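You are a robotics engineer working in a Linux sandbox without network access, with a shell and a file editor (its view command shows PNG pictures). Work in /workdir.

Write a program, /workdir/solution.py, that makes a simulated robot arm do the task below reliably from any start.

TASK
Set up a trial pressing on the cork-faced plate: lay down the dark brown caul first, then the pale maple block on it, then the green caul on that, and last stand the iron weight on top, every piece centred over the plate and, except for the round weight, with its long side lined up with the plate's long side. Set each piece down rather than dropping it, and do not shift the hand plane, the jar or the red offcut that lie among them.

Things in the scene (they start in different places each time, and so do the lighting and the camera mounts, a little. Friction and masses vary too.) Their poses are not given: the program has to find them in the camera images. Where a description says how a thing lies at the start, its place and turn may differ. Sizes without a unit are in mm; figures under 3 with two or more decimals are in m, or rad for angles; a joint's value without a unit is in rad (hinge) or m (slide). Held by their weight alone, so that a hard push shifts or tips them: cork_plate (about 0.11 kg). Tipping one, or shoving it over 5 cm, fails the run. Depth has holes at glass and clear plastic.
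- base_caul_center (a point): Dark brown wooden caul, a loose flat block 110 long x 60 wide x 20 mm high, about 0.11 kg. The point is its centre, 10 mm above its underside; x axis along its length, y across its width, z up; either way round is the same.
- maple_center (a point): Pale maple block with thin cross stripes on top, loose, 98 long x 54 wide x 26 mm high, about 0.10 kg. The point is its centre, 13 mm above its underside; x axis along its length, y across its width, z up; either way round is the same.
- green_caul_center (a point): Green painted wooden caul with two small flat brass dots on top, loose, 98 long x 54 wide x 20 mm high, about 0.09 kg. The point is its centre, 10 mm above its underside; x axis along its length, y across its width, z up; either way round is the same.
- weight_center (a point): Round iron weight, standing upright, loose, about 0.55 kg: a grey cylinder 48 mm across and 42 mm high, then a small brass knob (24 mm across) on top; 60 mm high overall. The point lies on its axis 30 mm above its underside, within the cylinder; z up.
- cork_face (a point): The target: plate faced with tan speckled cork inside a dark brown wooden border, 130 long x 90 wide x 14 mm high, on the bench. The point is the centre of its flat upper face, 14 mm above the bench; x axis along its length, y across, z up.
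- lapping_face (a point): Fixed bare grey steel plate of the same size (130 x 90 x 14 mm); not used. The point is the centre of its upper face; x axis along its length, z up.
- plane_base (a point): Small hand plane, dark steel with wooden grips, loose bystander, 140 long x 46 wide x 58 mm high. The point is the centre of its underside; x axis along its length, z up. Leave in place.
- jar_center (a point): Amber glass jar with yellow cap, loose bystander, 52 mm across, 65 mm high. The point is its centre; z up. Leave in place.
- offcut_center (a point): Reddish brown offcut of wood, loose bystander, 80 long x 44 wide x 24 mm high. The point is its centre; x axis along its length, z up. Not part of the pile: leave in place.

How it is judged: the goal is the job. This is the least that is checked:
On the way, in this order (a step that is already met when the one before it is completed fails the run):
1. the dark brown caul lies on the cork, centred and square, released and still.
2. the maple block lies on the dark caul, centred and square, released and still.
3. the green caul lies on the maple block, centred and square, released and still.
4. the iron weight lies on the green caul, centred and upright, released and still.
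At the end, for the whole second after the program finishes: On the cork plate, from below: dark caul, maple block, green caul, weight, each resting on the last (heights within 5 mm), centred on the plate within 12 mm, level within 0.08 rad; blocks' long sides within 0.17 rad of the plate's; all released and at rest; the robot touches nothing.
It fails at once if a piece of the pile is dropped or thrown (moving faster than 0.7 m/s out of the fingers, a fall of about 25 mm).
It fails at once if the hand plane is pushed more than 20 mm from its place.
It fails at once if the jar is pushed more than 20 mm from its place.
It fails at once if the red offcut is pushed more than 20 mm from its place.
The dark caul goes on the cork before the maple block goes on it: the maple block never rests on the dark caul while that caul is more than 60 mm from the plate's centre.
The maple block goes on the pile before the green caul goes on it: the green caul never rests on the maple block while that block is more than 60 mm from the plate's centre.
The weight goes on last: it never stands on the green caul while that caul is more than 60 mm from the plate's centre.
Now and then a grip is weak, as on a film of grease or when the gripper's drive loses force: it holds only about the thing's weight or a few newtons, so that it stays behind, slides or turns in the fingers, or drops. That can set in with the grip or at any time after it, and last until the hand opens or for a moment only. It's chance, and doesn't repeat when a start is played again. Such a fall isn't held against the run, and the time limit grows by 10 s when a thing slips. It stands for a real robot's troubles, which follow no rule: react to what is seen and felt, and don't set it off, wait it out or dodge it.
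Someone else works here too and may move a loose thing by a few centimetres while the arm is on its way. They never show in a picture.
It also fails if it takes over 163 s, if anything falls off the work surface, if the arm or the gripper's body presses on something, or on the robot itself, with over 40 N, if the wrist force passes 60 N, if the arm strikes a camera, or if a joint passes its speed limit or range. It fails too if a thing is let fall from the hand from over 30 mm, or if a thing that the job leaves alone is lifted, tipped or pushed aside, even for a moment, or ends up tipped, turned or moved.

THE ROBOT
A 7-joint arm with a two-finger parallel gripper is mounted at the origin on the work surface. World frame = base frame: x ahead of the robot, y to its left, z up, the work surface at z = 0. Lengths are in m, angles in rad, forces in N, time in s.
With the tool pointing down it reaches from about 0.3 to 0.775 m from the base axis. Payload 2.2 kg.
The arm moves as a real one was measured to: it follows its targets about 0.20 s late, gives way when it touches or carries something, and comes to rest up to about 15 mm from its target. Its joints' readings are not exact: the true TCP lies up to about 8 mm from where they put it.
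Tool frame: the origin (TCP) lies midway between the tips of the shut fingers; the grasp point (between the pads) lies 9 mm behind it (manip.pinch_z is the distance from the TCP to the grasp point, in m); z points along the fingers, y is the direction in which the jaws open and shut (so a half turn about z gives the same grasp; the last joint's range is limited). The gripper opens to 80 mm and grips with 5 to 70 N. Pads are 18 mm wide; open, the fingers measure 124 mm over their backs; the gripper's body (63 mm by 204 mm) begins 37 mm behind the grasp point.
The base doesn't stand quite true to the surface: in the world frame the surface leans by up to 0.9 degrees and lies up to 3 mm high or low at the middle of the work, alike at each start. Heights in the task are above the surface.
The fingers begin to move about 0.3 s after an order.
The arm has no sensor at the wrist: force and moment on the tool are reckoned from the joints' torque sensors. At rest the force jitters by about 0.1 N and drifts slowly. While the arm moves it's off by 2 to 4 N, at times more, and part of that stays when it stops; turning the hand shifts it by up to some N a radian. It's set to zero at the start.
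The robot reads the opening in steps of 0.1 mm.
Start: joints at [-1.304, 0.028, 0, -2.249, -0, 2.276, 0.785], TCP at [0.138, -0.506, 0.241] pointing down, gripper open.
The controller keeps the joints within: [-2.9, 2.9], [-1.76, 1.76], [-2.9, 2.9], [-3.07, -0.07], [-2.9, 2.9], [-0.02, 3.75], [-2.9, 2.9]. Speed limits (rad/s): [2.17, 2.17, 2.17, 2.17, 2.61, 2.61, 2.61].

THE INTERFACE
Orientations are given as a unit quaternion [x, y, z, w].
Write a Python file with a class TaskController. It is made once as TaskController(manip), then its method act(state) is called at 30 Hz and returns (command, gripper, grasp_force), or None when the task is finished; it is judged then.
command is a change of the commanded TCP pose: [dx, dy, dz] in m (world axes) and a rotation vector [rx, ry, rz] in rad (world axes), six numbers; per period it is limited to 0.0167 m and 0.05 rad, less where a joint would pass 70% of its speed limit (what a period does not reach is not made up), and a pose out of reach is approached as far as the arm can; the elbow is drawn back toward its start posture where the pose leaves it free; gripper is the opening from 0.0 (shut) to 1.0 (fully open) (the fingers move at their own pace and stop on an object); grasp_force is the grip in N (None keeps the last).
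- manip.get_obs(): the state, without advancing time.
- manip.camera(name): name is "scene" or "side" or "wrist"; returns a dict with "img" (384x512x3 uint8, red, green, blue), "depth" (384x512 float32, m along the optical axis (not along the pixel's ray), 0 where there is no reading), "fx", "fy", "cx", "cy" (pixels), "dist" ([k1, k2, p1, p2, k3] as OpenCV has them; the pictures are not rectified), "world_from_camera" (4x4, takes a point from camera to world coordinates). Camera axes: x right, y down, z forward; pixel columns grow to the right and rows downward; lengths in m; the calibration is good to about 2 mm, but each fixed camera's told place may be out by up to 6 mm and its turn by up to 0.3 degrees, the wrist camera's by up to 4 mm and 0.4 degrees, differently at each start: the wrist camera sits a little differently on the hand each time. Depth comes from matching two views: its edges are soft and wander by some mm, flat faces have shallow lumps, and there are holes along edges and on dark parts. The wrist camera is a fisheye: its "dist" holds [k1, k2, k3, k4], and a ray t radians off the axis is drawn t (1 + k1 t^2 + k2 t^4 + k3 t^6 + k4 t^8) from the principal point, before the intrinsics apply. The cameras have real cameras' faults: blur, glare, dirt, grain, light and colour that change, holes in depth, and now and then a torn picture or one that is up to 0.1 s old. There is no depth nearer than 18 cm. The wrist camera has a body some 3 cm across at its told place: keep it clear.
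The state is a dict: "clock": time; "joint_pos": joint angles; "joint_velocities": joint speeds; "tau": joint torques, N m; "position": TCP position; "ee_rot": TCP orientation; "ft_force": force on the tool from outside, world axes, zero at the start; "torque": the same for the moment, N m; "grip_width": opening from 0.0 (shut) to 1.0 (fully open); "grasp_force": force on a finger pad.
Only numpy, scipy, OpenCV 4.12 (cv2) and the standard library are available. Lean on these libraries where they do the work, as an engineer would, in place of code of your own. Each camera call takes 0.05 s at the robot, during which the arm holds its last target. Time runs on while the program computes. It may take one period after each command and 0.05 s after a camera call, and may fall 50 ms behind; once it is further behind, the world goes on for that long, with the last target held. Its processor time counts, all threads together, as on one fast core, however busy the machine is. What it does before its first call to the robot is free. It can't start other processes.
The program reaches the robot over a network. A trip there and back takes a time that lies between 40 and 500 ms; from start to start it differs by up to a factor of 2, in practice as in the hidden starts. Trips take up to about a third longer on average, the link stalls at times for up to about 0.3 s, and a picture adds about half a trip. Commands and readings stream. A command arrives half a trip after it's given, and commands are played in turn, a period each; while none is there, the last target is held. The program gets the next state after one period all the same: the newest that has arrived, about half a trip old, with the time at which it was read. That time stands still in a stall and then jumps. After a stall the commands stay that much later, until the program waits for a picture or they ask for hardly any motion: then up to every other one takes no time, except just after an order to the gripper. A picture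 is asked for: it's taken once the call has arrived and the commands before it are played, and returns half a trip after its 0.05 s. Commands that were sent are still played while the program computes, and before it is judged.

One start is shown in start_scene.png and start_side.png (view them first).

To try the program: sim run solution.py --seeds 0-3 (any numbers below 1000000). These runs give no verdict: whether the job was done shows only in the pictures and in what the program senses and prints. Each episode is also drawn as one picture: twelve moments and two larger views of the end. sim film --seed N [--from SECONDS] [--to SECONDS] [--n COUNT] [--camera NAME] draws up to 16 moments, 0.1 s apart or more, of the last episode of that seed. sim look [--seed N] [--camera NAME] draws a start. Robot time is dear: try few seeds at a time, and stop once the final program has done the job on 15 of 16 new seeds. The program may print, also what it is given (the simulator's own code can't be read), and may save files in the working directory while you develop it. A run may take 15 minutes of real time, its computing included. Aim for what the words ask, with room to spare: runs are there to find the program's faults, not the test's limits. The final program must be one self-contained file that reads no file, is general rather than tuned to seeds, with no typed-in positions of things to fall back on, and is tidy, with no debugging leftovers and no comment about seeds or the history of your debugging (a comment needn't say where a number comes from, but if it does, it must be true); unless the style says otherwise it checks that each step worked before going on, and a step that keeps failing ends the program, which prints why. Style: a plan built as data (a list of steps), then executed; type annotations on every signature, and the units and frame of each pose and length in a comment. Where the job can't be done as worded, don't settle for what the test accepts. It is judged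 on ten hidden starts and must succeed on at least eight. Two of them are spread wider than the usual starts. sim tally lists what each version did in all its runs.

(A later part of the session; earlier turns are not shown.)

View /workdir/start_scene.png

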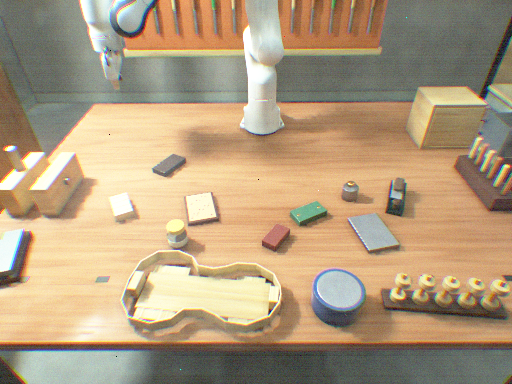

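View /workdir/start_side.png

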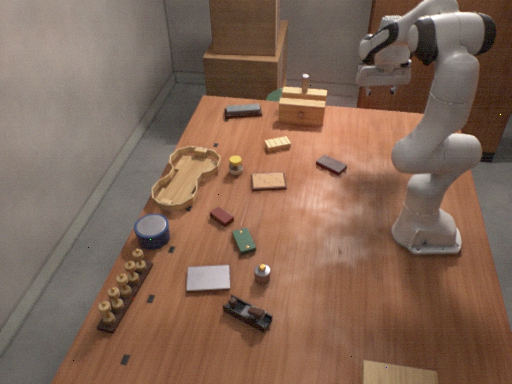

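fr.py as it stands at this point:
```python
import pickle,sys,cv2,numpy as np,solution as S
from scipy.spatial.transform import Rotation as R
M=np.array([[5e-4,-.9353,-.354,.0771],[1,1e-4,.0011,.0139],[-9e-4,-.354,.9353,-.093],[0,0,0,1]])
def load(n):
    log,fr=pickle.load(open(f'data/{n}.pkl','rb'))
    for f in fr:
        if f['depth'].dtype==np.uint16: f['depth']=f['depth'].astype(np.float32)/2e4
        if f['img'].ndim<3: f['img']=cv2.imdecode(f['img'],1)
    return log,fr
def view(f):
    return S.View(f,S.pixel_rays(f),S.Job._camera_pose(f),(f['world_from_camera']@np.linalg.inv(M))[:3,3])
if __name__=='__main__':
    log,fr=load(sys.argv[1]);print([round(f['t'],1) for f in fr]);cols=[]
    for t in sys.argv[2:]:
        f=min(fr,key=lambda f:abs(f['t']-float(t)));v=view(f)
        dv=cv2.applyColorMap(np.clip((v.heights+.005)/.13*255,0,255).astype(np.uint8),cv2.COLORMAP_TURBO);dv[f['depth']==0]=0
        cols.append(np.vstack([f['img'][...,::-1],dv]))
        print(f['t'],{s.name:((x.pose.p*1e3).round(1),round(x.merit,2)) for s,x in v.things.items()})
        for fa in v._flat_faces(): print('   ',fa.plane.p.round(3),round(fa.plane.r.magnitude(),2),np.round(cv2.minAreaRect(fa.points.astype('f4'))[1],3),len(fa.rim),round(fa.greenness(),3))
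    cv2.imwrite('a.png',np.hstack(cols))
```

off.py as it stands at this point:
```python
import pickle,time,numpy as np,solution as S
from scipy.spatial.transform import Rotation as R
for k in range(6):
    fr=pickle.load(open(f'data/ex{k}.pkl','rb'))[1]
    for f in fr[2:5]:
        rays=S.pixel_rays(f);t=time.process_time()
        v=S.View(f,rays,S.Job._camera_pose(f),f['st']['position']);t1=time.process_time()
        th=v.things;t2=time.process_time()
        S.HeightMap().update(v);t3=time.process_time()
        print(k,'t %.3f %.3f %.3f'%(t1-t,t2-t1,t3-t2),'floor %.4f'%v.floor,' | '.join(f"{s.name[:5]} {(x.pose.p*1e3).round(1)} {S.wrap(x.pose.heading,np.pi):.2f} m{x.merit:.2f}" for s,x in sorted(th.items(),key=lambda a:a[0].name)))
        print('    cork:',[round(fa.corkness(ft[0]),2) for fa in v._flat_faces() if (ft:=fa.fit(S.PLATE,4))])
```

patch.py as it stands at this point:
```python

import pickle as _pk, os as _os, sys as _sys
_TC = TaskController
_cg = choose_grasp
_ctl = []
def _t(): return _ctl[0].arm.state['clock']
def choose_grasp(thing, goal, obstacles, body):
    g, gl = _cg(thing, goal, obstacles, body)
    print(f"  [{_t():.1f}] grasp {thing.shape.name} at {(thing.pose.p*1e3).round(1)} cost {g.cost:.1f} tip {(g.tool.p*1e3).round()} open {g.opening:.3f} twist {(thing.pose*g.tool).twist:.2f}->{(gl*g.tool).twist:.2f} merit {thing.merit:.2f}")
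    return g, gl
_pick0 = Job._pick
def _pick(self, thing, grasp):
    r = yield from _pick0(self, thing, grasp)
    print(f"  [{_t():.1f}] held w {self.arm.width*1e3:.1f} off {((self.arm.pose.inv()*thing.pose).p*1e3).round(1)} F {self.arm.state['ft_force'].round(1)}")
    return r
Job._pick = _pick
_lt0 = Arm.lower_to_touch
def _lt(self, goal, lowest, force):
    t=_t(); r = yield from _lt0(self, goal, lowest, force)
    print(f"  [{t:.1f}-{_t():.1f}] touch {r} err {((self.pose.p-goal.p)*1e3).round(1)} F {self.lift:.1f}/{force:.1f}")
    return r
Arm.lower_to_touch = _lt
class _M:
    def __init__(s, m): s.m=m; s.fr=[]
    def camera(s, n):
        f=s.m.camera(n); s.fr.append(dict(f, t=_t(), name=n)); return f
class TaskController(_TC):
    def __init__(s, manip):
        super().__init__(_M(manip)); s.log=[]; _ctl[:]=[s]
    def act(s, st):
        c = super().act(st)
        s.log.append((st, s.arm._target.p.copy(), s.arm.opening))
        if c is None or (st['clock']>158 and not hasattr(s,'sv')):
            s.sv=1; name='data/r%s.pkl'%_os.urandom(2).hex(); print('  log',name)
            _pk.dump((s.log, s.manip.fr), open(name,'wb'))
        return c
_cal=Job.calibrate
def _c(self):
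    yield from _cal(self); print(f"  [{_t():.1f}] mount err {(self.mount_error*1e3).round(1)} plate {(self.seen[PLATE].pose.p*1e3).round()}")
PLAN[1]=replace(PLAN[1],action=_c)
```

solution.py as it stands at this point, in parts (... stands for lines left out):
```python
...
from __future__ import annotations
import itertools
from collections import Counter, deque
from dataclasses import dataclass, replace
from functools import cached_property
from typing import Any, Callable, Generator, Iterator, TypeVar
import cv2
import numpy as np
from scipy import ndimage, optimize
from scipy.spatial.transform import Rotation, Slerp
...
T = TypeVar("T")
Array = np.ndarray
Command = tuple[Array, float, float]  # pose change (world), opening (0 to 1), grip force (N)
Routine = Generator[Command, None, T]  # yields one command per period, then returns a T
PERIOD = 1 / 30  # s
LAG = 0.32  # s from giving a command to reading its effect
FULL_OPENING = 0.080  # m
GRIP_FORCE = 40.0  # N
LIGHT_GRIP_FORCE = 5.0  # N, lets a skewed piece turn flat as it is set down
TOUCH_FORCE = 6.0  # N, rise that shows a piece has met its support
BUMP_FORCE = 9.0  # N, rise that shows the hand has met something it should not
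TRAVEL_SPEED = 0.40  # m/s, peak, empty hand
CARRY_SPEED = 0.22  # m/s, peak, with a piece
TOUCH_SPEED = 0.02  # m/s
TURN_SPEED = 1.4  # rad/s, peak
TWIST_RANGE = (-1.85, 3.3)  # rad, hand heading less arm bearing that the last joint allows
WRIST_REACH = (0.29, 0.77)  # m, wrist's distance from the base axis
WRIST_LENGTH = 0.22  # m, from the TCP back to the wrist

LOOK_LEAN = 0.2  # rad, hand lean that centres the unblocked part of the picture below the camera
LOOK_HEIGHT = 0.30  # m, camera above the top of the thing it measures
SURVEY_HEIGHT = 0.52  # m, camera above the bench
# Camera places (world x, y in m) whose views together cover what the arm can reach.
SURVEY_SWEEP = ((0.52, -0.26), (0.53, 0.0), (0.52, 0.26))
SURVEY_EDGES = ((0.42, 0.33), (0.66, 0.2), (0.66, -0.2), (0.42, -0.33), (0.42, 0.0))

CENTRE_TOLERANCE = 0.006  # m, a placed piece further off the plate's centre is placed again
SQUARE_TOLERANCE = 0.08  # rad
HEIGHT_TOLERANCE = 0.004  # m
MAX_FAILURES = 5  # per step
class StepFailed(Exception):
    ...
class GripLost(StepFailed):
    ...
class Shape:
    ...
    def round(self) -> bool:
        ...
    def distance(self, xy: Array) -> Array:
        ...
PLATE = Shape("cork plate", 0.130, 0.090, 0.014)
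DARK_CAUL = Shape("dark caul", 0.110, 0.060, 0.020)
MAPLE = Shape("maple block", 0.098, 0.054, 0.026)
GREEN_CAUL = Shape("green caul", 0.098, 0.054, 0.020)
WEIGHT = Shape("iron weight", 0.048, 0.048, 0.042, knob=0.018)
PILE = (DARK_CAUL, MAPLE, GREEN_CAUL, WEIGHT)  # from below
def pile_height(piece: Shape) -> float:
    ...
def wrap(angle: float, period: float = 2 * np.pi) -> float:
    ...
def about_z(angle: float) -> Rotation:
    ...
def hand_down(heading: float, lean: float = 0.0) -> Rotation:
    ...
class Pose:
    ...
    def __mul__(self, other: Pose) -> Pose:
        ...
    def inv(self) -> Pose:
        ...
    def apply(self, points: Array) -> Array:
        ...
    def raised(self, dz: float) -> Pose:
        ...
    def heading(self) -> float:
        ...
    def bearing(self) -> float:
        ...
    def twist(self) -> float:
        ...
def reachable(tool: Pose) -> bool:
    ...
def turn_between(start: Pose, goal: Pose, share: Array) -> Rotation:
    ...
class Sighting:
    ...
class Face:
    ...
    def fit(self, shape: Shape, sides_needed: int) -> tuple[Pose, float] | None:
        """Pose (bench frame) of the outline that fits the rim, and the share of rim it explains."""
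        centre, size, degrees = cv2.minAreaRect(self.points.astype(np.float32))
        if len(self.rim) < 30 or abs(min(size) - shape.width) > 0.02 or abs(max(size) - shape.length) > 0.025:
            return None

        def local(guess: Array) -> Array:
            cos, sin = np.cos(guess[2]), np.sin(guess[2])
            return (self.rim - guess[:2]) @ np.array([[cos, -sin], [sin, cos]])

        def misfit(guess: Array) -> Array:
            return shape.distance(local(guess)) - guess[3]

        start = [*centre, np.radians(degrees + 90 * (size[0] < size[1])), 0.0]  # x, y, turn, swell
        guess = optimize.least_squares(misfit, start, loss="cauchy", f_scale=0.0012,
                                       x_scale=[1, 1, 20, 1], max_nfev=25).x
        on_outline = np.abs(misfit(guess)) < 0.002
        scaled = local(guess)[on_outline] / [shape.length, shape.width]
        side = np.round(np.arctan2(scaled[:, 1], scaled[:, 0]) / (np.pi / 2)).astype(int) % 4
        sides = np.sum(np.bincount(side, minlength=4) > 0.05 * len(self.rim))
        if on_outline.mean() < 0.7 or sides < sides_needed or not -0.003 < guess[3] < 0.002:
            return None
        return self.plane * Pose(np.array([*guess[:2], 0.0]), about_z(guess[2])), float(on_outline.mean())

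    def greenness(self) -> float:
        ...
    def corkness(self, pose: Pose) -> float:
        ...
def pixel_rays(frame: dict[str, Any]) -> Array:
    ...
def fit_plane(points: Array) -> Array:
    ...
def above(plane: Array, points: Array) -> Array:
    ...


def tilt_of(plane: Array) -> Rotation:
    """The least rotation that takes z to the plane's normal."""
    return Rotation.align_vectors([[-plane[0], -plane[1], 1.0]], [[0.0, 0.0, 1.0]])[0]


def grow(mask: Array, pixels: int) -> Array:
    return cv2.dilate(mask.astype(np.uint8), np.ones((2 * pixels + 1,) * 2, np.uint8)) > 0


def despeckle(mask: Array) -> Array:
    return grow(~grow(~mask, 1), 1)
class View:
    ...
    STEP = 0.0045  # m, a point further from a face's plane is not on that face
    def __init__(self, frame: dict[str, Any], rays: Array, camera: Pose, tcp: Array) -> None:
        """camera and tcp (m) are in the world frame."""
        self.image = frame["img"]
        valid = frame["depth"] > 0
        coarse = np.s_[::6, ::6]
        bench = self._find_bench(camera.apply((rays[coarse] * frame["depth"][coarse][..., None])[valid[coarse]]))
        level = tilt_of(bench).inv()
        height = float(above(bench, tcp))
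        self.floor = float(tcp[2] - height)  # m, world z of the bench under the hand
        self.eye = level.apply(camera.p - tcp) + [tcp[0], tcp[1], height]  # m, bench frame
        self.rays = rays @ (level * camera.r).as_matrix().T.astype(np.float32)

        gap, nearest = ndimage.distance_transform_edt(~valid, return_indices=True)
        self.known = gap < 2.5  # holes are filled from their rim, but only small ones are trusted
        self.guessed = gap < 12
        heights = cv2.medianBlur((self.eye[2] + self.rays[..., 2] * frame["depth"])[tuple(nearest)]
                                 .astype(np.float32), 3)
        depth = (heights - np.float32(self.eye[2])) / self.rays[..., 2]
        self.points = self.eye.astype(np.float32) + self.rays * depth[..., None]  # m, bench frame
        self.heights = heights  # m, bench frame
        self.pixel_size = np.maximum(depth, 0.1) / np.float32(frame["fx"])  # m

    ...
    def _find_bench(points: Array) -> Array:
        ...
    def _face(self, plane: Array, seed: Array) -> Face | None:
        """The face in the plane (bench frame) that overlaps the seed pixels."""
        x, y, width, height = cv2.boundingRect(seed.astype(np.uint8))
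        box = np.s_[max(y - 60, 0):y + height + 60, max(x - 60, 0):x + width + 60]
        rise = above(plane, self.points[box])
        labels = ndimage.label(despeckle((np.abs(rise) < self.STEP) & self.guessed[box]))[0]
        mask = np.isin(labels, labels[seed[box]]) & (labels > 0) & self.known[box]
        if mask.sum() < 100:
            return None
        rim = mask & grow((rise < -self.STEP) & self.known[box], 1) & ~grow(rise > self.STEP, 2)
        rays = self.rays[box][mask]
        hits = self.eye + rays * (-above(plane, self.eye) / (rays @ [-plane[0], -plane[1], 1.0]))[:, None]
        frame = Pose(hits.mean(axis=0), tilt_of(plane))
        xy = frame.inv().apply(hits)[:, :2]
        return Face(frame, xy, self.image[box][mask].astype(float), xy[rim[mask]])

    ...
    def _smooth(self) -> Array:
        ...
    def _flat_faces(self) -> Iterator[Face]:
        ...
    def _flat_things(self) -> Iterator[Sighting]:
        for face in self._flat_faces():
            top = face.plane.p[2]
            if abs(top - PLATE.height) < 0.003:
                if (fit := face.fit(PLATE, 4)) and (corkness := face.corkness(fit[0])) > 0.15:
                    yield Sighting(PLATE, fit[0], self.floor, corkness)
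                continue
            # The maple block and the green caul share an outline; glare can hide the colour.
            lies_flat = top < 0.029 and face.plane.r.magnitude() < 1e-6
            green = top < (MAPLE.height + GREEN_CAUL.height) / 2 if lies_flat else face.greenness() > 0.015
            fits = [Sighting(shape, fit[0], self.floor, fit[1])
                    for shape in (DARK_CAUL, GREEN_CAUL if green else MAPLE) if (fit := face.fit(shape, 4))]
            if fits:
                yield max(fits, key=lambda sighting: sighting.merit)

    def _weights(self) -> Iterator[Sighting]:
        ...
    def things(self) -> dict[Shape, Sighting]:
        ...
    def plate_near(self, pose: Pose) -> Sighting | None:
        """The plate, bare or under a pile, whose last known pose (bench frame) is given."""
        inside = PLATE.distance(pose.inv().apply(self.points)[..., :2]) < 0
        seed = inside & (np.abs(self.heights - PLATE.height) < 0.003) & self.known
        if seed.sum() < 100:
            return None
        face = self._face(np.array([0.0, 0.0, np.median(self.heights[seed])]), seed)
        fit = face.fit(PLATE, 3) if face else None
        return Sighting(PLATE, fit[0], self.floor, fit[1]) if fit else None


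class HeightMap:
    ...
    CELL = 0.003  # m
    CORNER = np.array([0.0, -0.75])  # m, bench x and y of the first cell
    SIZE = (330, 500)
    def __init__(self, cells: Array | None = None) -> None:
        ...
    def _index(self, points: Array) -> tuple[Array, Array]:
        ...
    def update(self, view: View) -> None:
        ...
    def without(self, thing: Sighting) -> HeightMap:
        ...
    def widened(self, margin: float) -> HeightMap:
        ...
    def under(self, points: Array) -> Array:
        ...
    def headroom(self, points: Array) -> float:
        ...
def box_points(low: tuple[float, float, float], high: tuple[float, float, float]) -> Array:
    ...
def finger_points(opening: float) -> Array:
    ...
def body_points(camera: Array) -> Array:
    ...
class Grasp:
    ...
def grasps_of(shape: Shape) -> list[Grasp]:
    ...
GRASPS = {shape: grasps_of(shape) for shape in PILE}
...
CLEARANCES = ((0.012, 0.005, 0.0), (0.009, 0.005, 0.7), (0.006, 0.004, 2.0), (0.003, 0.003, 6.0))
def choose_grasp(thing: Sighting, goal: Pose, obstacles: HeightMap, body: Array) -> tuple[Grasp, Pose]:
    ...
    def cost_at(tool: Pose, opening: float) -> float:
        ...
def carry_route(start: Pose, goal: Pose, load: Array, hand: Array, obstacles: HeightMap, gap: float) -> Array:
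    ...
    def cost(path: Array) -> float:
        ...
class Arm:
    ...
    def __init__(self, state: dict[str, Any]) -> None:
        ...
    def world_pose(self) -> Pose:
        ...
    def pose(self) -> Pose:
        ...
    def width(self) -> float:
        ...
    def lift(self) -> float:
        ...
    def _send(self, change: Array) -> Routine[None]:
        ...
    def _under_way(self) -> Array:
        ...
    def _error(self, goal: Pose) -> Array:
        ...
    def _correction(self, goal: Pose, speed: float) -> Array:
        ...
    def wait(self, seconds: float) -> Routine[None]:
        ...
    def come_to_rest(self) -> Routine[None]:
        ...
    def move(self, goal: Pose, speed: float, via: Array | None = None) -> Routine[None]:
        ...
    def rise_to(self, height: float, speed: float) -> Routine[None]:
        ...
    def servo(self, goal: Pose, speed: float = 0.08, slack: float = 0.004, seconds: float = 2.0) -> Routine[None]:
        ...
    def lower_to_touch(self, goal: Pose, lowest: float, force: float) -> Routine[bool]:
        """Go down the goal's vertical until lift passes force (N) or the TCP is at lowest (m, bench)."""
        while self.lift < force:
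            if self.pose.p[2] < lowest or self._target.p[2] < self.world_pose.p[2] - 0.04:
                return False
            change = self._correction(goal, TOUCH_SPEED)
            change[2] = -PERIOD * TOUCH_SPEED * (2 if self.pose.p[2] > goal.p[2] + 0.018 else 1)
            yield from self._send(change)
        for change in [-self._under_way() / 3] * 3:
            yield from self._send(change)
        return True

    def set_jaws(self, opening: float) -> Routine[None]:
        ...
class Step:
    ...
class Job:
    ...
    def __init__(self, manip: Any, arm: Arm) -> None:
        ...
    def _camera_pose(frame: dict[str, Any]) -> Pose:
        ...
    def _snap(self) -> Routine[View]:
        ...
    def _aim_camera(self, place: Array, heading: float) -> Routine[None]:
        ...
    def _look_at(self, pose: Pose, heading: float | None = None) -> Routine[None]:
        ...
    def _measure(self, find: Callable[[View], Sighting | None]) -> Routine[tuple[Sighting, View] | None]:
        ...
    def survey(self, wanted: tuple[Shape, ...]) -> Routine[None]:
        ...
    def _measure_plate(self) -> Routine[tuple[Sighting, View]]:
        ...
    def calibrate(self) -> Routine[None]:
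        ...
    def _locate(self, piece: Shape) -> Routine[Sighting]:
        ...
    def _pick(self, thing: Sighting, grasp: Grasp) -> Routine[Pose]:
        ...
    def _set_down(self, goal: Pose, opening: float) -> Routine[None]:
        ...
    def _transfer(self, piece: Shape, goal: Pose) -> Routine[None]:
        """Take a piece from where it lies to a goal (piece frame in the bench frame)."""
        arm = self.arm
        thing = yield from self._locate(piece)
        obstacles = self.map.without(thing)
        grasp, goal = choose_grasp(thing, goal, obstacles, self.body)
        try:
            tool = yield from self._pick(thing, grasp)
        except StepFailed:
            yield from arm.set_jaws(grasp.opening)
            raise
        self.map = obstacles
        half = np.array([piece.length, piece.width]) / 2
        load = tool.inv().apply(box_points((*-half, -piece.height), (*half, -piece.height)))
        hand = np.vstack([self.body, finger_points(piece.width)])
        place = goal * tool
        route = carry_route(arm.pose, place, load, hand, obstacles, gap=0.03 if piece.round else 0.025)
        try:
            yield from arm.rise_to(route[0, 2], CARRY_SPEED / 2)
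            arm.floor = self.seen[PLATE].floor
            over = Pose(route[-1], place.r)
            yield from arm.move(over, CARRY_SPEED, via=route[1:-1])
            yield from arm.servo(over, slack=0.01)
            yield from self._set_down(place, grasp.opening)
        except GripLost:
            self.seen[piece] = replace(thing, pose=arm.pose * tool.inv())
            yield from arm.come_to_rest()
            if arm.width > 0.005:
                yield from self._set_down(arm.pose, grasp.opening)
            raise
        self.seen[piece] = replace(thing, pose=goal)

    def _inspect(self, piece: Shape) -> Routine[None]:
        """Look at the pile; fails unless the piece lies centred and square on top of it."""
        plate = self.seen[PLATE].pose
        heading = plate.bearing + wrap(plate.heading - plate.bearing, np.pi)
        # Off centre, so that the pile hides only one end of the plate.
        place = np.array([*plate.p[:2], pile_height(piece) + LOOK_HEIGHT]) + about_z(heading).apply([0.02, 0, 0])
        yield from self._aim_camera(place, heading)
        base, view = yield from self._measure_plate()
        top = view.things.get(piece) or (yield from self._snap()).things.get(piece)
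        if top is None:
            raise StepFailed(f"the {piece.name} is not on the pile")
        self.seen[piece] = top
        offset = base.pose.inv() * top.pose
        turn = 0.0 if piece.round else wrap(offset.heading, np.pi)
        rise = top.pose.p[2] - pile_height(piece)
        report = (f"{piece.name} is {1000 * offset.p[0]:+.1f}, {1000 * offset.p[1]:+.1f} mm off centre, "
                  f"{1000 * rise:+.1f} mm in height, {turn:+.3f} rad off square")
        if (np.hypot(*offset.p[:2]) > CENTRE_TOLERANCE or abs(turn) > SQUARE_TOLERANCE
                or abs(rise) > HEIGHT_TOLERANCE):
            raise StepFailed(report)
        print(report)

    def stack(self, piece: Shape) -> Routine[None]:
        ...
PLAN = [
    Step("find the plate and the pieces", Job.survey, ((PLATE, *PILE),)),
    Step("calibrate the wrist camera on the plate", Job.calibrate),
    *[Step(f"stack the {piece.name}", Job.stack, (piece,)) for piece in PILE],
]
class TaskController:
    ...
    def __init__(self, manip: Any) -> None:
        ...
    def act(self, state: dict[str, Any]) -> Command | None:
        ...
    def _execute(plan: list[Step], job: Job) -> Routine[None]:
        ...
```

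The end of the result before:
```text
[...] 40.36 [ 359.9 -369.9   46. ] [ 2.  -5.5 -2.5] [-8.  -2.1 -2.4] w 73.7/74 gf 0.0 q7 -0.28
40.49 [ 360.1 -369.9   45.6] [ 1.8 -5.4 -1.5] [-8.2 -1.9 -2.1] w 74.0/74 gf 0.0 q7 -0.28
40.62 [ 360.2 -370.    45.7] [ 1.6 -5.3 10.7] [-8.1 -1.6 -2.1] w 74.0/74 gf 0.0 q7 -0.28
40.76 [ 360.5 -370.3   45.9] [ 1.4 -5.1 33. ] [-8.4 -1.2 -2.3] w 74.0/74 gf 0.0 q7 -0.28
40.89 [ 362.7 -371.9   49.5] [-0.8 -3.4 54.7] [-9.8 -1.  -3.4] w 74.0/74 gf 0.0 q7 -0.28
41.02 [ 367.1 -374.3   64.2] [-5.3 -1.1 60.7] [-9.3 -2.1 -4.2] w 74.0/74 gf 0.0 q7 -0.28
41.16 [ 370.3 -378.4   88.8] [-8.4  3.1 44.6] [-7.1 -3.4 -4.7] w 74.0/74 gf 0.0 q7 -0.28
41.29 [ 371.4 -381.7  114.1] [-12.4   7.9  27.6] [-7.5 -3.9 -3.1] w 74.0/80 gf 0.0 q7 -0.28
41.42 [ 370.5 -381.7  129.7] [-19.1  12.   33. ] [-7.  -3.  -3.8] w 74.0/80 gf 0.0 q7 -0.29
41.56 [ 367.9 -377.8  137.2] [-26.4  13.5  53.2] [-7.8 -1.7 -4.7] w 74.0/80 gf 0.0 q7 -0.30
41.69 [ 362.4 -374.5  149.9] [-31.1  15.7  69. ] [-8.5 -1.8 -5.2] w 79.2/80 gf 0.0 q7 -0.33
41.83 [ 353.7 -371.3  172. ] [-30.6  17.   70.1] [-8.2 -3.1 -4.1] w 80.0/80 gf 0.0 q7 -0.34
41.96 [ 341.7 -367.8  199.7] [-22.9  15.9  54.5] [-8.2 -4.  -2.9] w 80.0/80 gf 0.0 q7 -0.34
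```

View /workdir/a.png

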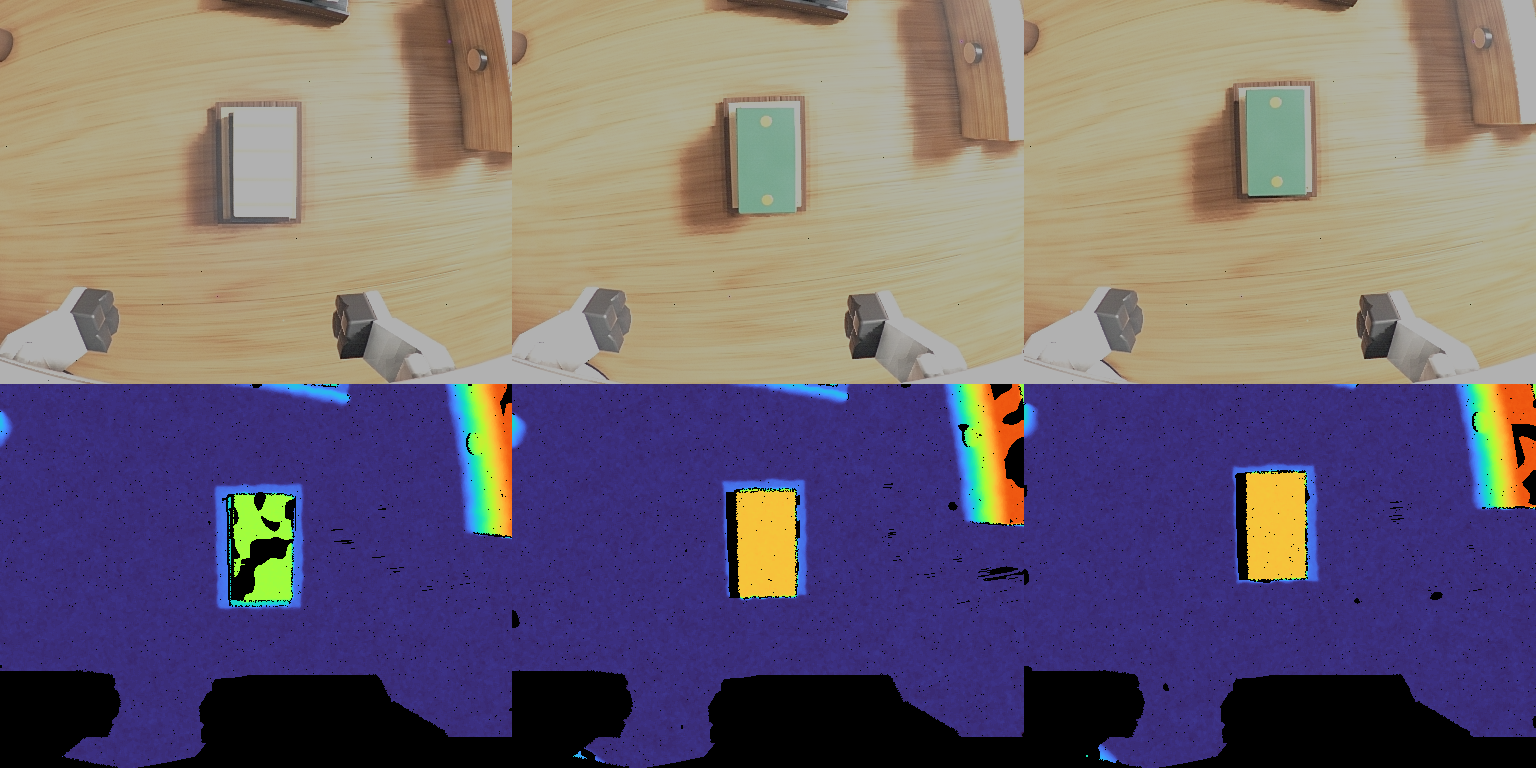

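```bash
cd /workdir; cat > ed1.py <<'E'
s=open('solution.py').read()
def rep(a,b):
    global s
    assert s.count(a)==1,(s.count(a),a); s=s.replace(a,b)
rep('''        """Pose (bench frame) of the outline that fits the rim, and the share of rim it explains."""''','''        """Pose (bench frame) of the outline that fits the rim, and how well it fits (1 at best)."""''')
rep('''            return shape.distance(local(guess)) - guess[3]
''','''            """Each rim point's distance (m) from the swollen outline, then the swell itself."""
            return np.r_[shape.distance(local(guess)) - guess[3], guess[3]]
''')
rep("np.abs(misfit(guess)) < 0.002","np.abs(misfit(guess)[:-1]) < 0.002")
rep('''        sides = np.sum(np.bincount(side, minlength=4) > 0.05 * len(self.rim))
        if on_outline.mean() < 0.7 or sides < sides_needed or not -0.003 < guess[3] < 0.002:
            return None
        return self.plane * Pose(np.array([*guess[:2], 0.0]), about_z(guess[2])), float(on_outline.mean())
''','''        sides = np.bincount(side, minlength=4) > 0.05 * len(self.rim)
        pinned = sides[::2].any() and sides[1::2].any() and sides.sum() >= sides_needed
        if not pinned or on_outline.mean() < 0.7 or abs(guess[3]) > 0.0025:
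            return None
        merit = on_outline.mean() * sides.mean() - 100 * abs(guess[3])
        return self.plane * Pose(np.array([*guess[:2], 0.0]), about_z(guess[2])), float(merit)
''')
rep('''def grow(mask''','''def stereo_shadow(frame: dict[str, Any]) -> Array:
    """The holes that near things cast to their left, which show an edge as surely as a reading."""
    depth = frame["depth"]
    columns = np.arange(depth.shape[1])
    left = np.maximum.accumulate(np.where(depth > 0, columns, 0), axis=1)
    right = np.minimum.accumulate(np.where(depth > 0, columns, columns[-1])[:, ::-1], axis=1)[:, ::-1]
    far, near = (np.maximum(np.take_along_axis(depth, end, axis=1), 0.1) for end in (left, right))
    width = frame["fx"] * STEREO_BASE * (1 / near - 1 / far)
    return (depth == 0) & (near > 0.1) & (far - near > 0.01) & (right - left < 1.3 * width + 4)


def grow(mask''')
rep('''LOOK_LEAN =''','''STEREO_BASE = 0.05  # m, about how far apart the wrist camera's two views are
LOOK_LEAN =''')
rep('''        self.known = gap < 2.5  # holes are filled from their rim, but only small ones are trusted
        self.guessed = gap < 12
''','''        self.shadow = stereo_shadow(frame)
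        # Holes are filled from their rim, but only small ones are trusted.
        self.known = (gap < 2.5) & ~self.shadow
        self.guessed = (gap < 12) & ~self.shadow
''')
rep('''        rim = mask & grow((rise < -self.STEP) & self.known[box], 1) & ~grow(rise > self.STEP, 2)
''','''        drop = grow((rise < -self.STEP) & self.known[box], 1) | np.roll(self.shadow[box], 1, axis=1)
        rim = mask & drop & ~grow(rise > self.STEP, 2)
''')
rep("if (fit := face.fit(shape, 4))]","if (fit := face.fit(shape, 3))]")
rep("face.fit(PLATE, 3) if face","face.fit(PLATE, 2) if face")
rep('''        # Off centre, so that the pile hides only one end of the plate.
        place = np.array([*plate.p[:2], pile_height(piece) + LOOK_HEIGHT]) + about_z(heading).apply([0.02, 0, 0])
''','''        # Toward one end, so that the pile cannot hide both, and with the two views astride the pile.
        aside = about_z(heading).apply([0.025, STEREO_BASE / 3, 0.0])
        place = np.array([*plate.p[:2], pile_height(piece) + LOOK_HEIGHT]) + aside
''')
rep("gap=0.03 if piece.round else 0.025","gap=0.035 if piece.round else 0.03")
rep("for change in [-self._under_way() / 3] * 3:","for change in [(np.array([0, 0, 0.002, 0, 0, 0]) - self._under_way()) / 3] * 3:")
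open('solution.py','w').write(s)
p=open('patch.py').read()
p=p.replace("dict(f, t=_t(), name=n)","dict(f, t=_t(), name=n, depth=(f['depth']*2e4).clip(0,65000).astype(np.uint16), img=cv2.imencode('.jpg',f['img'],[1,95])[1].ravel())")
open('patch.py','w').write(p)
E
python3 ed1.py; python3 fr.py r2bbc 41 62.8 66 67;OMP_NUM_THREADS=1 python3 off.py | grep -v cork: | cut -c1-260; python3 - <<'E'
import pickle,numpy as np
log,fr=pickle.load(open('data/r2bbc.pkl','rb'))
for st,p,o in log[::2]:
    v=abs(st['joint_velocities'])/np.array([2.17]*4+[2.61]*3)
    if v.max()>.6: print(round(st['clock'],1),v.round(2))
d=fr[18]['depth']
for r in (130,150,170): print(d[r,205:235].round(3))
E
```

```text
[0.0, 2.5, 4.2, 6.2, 9.4, 9.7, 14.1, 14.3, 16.9, 17.2, 28.4, 28.8, 30.7, 31.0, 42.8, 43.0, 47.1, 47.4, 63.3, 63.5, 63.7, 64.8, 65.0, 67.1, 69.0, 69.2, 71.1, 72.8, 73.0, 74.9, 76.7, 76.9, 78.8, 80.8, 81.1, 83.1, 84.8, 85.0, 86.9, 88.6, 88.8, 90.7, 92.5, 92.9, 94.8]
42.7917 {'maple block': (array([ 352.6, -372.5,   59.8]), 0.8)}
    [ 0.355 -0.374  0.06 ] 0.0 [0.053 0.097] 275 0.0
    [ 0.355 -0.374  0.06 ] 0.0 [0.053 0.097] 275 0.0
63.325 {'green caul': (array([ 349.7, -370.4,   79.9]), 0.81)}
    [ 0.35  -0.371  0.08 ] 0.0 [0.055 0.096] 326 0.14
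64.9667 {'green caul': (array([ 349.3, -369.8,   79.9]), 0.83)}
    [ 0.35 -0.37  0.08] 0.0 [0.054 0.099] 338 0.137
67.075 {'green caul': (array([ 352.6, -370.5,   79.9]), 0.75)}
    [ 0.717 -0.659  0.036] 0.0 [0.138 0.055] 211 0.0
    [0.617 0.194 0.014] 0.0 [0.133 0.097] 195 0.003
    [ 0.448 -0.638  0.1  ] 0.0 [0.194 0.054] 199 0.0
    [ 0.374 -0.348  0.013] 0.0 [0.089 0.129] 161 -0.098
    [ 0.354 -0.37   0.08 ] 0.0 [0.054 0.103] 224 0.132
0 t 0.021 0.043 0.012 floor -0.0005 cork  [644.  -72.6  14.1] -0.37 m0.65 | dark  [ 607.6 -333.7   20.3] 1.55 m0.82 | maple [455.8  -1.1  26.1] 0.68 m0.74
0 t 0.018 0.052 0.011 floor 0.0000 cork  [649.8 -68.6  14.2] -0.35 m0.66 | dark  [ 612.9 -329.8   20.2] 1.56 m0.81 | green [496.6 305.9  20.1] 0.70 m0.88 | iron  [450.3  96.3  43.9] 0.79 m0.75 | maple [461.4   2.3  26.2] 0.66 m0.82
0 t 0.017 0.046 0.011 floor 0.0011 cork  [654.1 -63.5  14. ] -0.37 m0.49 | green [501.5 310.4  20.3] 0.70 m0.88 | iron  [454.3 102.   44. ] -0.86 m0.86 | maple [465.5   7.1  26.2] 0.65 m0.86
1 t 0.019 0.043 0.011 floor 0.0012 dark  [568.4  67.3  20.2] -0.62 m0.87 | iron  [ 476.  -300.4   43.9] -1.34 m0.87 | maple [ 438.9 -400.5   26.2] -0.98 m0.85
1 t 0.017 0.045 0.011 floor 0.0018 cork  [400.5 166.3  14. ] -0.27 m0.66 | dark  [574.9  71.4  20.2] -0.62 m0.82 | green [653.8 204.3  20.1] 0.63 m0.86 | iron  [ 482.7 -295.9   42.7] -1.27 m0.84
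1 t 0.019 0.038 0.011 floor 0.0028 cork  [405.9 171.5  13.9] -0.26 m0.59 | dark  [581.3  76.3  20.1] -0.62 m0.84 | green [660.  209.4  20.2] 0.64 m0.82
2 t 0.017 0.046 0.011 floor 0.0030 cork  [ 407.2 -195.4   14. ] -0.23 m0.78 | dark  [564.4  45.4  20.1] -0.99 m0.80 | iron  [ 608.  -189.5   43.7] -1.15 m0.86 | maple [ 541.8 -390.5   26.2] -0.99 m0.79
2 t 0.018 0.043 0.011 floor 0.0034 cork  [ 413.1 -191.2   13.9] -0.23 m0.68 | dark  [570.4  50.   20.1] -1.00 m0.82 | green [471.2 205.7  20.2] -0.40 m0.86 | iron  [ 615.7 -184.    43.5] -0.30 m0.78
2 t 0.019 0.042 0.011 floor 0.0044 dark  [576.1  54.9  20.1] -0.99 m0.85 | green [476.1 211.   20.1] -0.39 m0.81
3 t 0.018 0.035 0.010 floor 0.0037 dark  [ 519.6 -263.2   20.1] -0.42 m0.81 | iron  [554.9 -30.4  43.4] 0.04 m0.59 | maple [ 550.4 -129.7   25.9] 0.37 m0.74
3 t 0.017 0.048 0.011 floor 0.0042 cork  [ 362.8 -365.4   14. ] -0.05 m0.30 | dark  [ 526.4 -258.    20.1] -0.41 m0.77 | green [356.5 344.9  20.1] 0.31 m0.70 | iron  [562.1 -23.8  43.5] -0.25 m0.78 | maple [ 557.5 -124.7   26. ] 0.34 m0.71
3 t 0.018 0.026 0.011 floor 0.0052 green [362.4 350.4  20.1] 0.30 m0.77
4 t 0.017 0.030 0.010 floor 0.0007 dark  [ 550.8 -142.9   20.1] -0.88 m0.82 | green [ 608.4 -328.3   20.1] -1.36 m0.80
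4 t 0.018 0.052 0.011 floor 0.0011 dark  [ 555.9 -137.7   20.1] -0.88 m0.78 | green [ 614.  -323.6   20.2] -1.35 m0.78 | iron  [558.4  82.2  43.5] 1.09 m0.78 | maple [496.7 210.6  26.1] -1.47 m0.73
4 t 0.017 0.033 0.010 floor 0.0022 cork  [351.  375.2  14. ] -0.50 m0.84 | iron  [562.7  88.3  43.4] -0.36 m0.81 | maple [501.1 215.5  26.1] -1.47 m0.80
5 t 0.018 0.052 0.010 floor -0.0012 cork  [ 394.2 -176.    13.8] 0.15 m0.68 | dark  [534.6  46.3  20. ] 1.17 m0.83 | green [473.5 -63.9  20. ] -0.07 m0.85 | iron  [ 584.8 -106.9   43.3] 0.89 m0.74 | maple [665.9  30.9  26.1] -1.19 m0.81
5 t 0.017 0.052 0.011 floor -0.0008 cork  [ 401.7 -171.8   14. ] 0.15 m0.61 | dark  [541.9  51.2  20. ] 1.16 m0.83 | green [481.1 -59.2  20.1] -0.07 m0.81 | iron  [ 593.2 -101.4   43.4] 1.49 m0.81 | maple [672.7  35.2  26.1] -1.21 m0.81
5 t 0.018 0.046 0.010 floor 0.0002 dark  [547.8  55.9  20.1] 1.17 m0.78 | green [487.8 -53.7  20. ] -0.05 m0.80 | maple [679.5  41.7  26.2] -1.22 m0.71
11.8 [0.06 0.04 0.   0.08 0.13 0.1  0.62]
11.9 [0.05 0.04 0.   0.07 0.15 0.09 0.64]
12.0 [0.04 0.04 0.02 0.07 0.17 0.08 0.67]
12.0 [0.03 0.03 0.03 0.06 0.19 0.06 0.69]
12.1 [0.02 0.03 0.04 0.05 0.2  0.05 0.7 ]
12.2 [0.01 0.03 0.05 0.04 0.21 0.03 0.7 ]
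12.2 [0.   0.02 0.05 0.03 0.21 0.01 0.7 ]
12.3 [0.   0.02 0.05 0.02 0.21 0.   0.7 ]
12.3 [0.   0.01 0.05 0.01 0.21 0.   0.7 ]
12.4 [0.   0.01 0.05 0.01 0.2  0.   0.7 ]
12.5 [0.01 0.   0.04 0.   0.19 0.   0.69]
12.6 [0.02 0.   0.04 0.   0.17 0.03 0.67]
12.6 [0.03 0.   0.03 0.   0.15 0.06 0.64]
12.7 [0.04 0.01 0.03 0.   0.13 0.07 0.62]
16.0 [0.09 0.   0.11 0.03 0.11 0.1  0.61]
16.1 [0.08 0.   0.11 0.02 0.13 0.09 0.61]
16.2 [0.08 0.   0.1  0.01 0.15 0.07 0.6 ]
48.1 [0.18 0.45 0.03 0.1  0.64 0.01 0.39]
48.2 [0.06 0.52 0.11 0.16 0.64 0.   0.38]
[0.376 0.376 0.376 0.376 0.376 0.375 0.373 0.37  0.366 0.    0.    0.
 0.    0.    0.    0.    0.    0.    0.    0.    0.298 0.298 0.298 0.299
 0.297 0.298 0.296 0.297 0.296 0.298]
[0.379 0.38  0.38  0.378 0.379 0.379 0.378 0.374 0.37  0.367 0.    0.
 0.    0.    0.    0.    0.    0.    0.    0.    0.301 0.301 0.301 0.3
 0.3   0.3   0.301 0.301 0.3   0.3  ]
[0.382 0.384 0.384 0.384 0.383 0.383 0.384 0.382 0.378 0.376 0.374 0.
 0.    0.    0.    0.    0.    0.    0.    0.    0.    0.304 0.303 0.305
 0.305 0.303 0.304 0.304 0.304 0.305]
```

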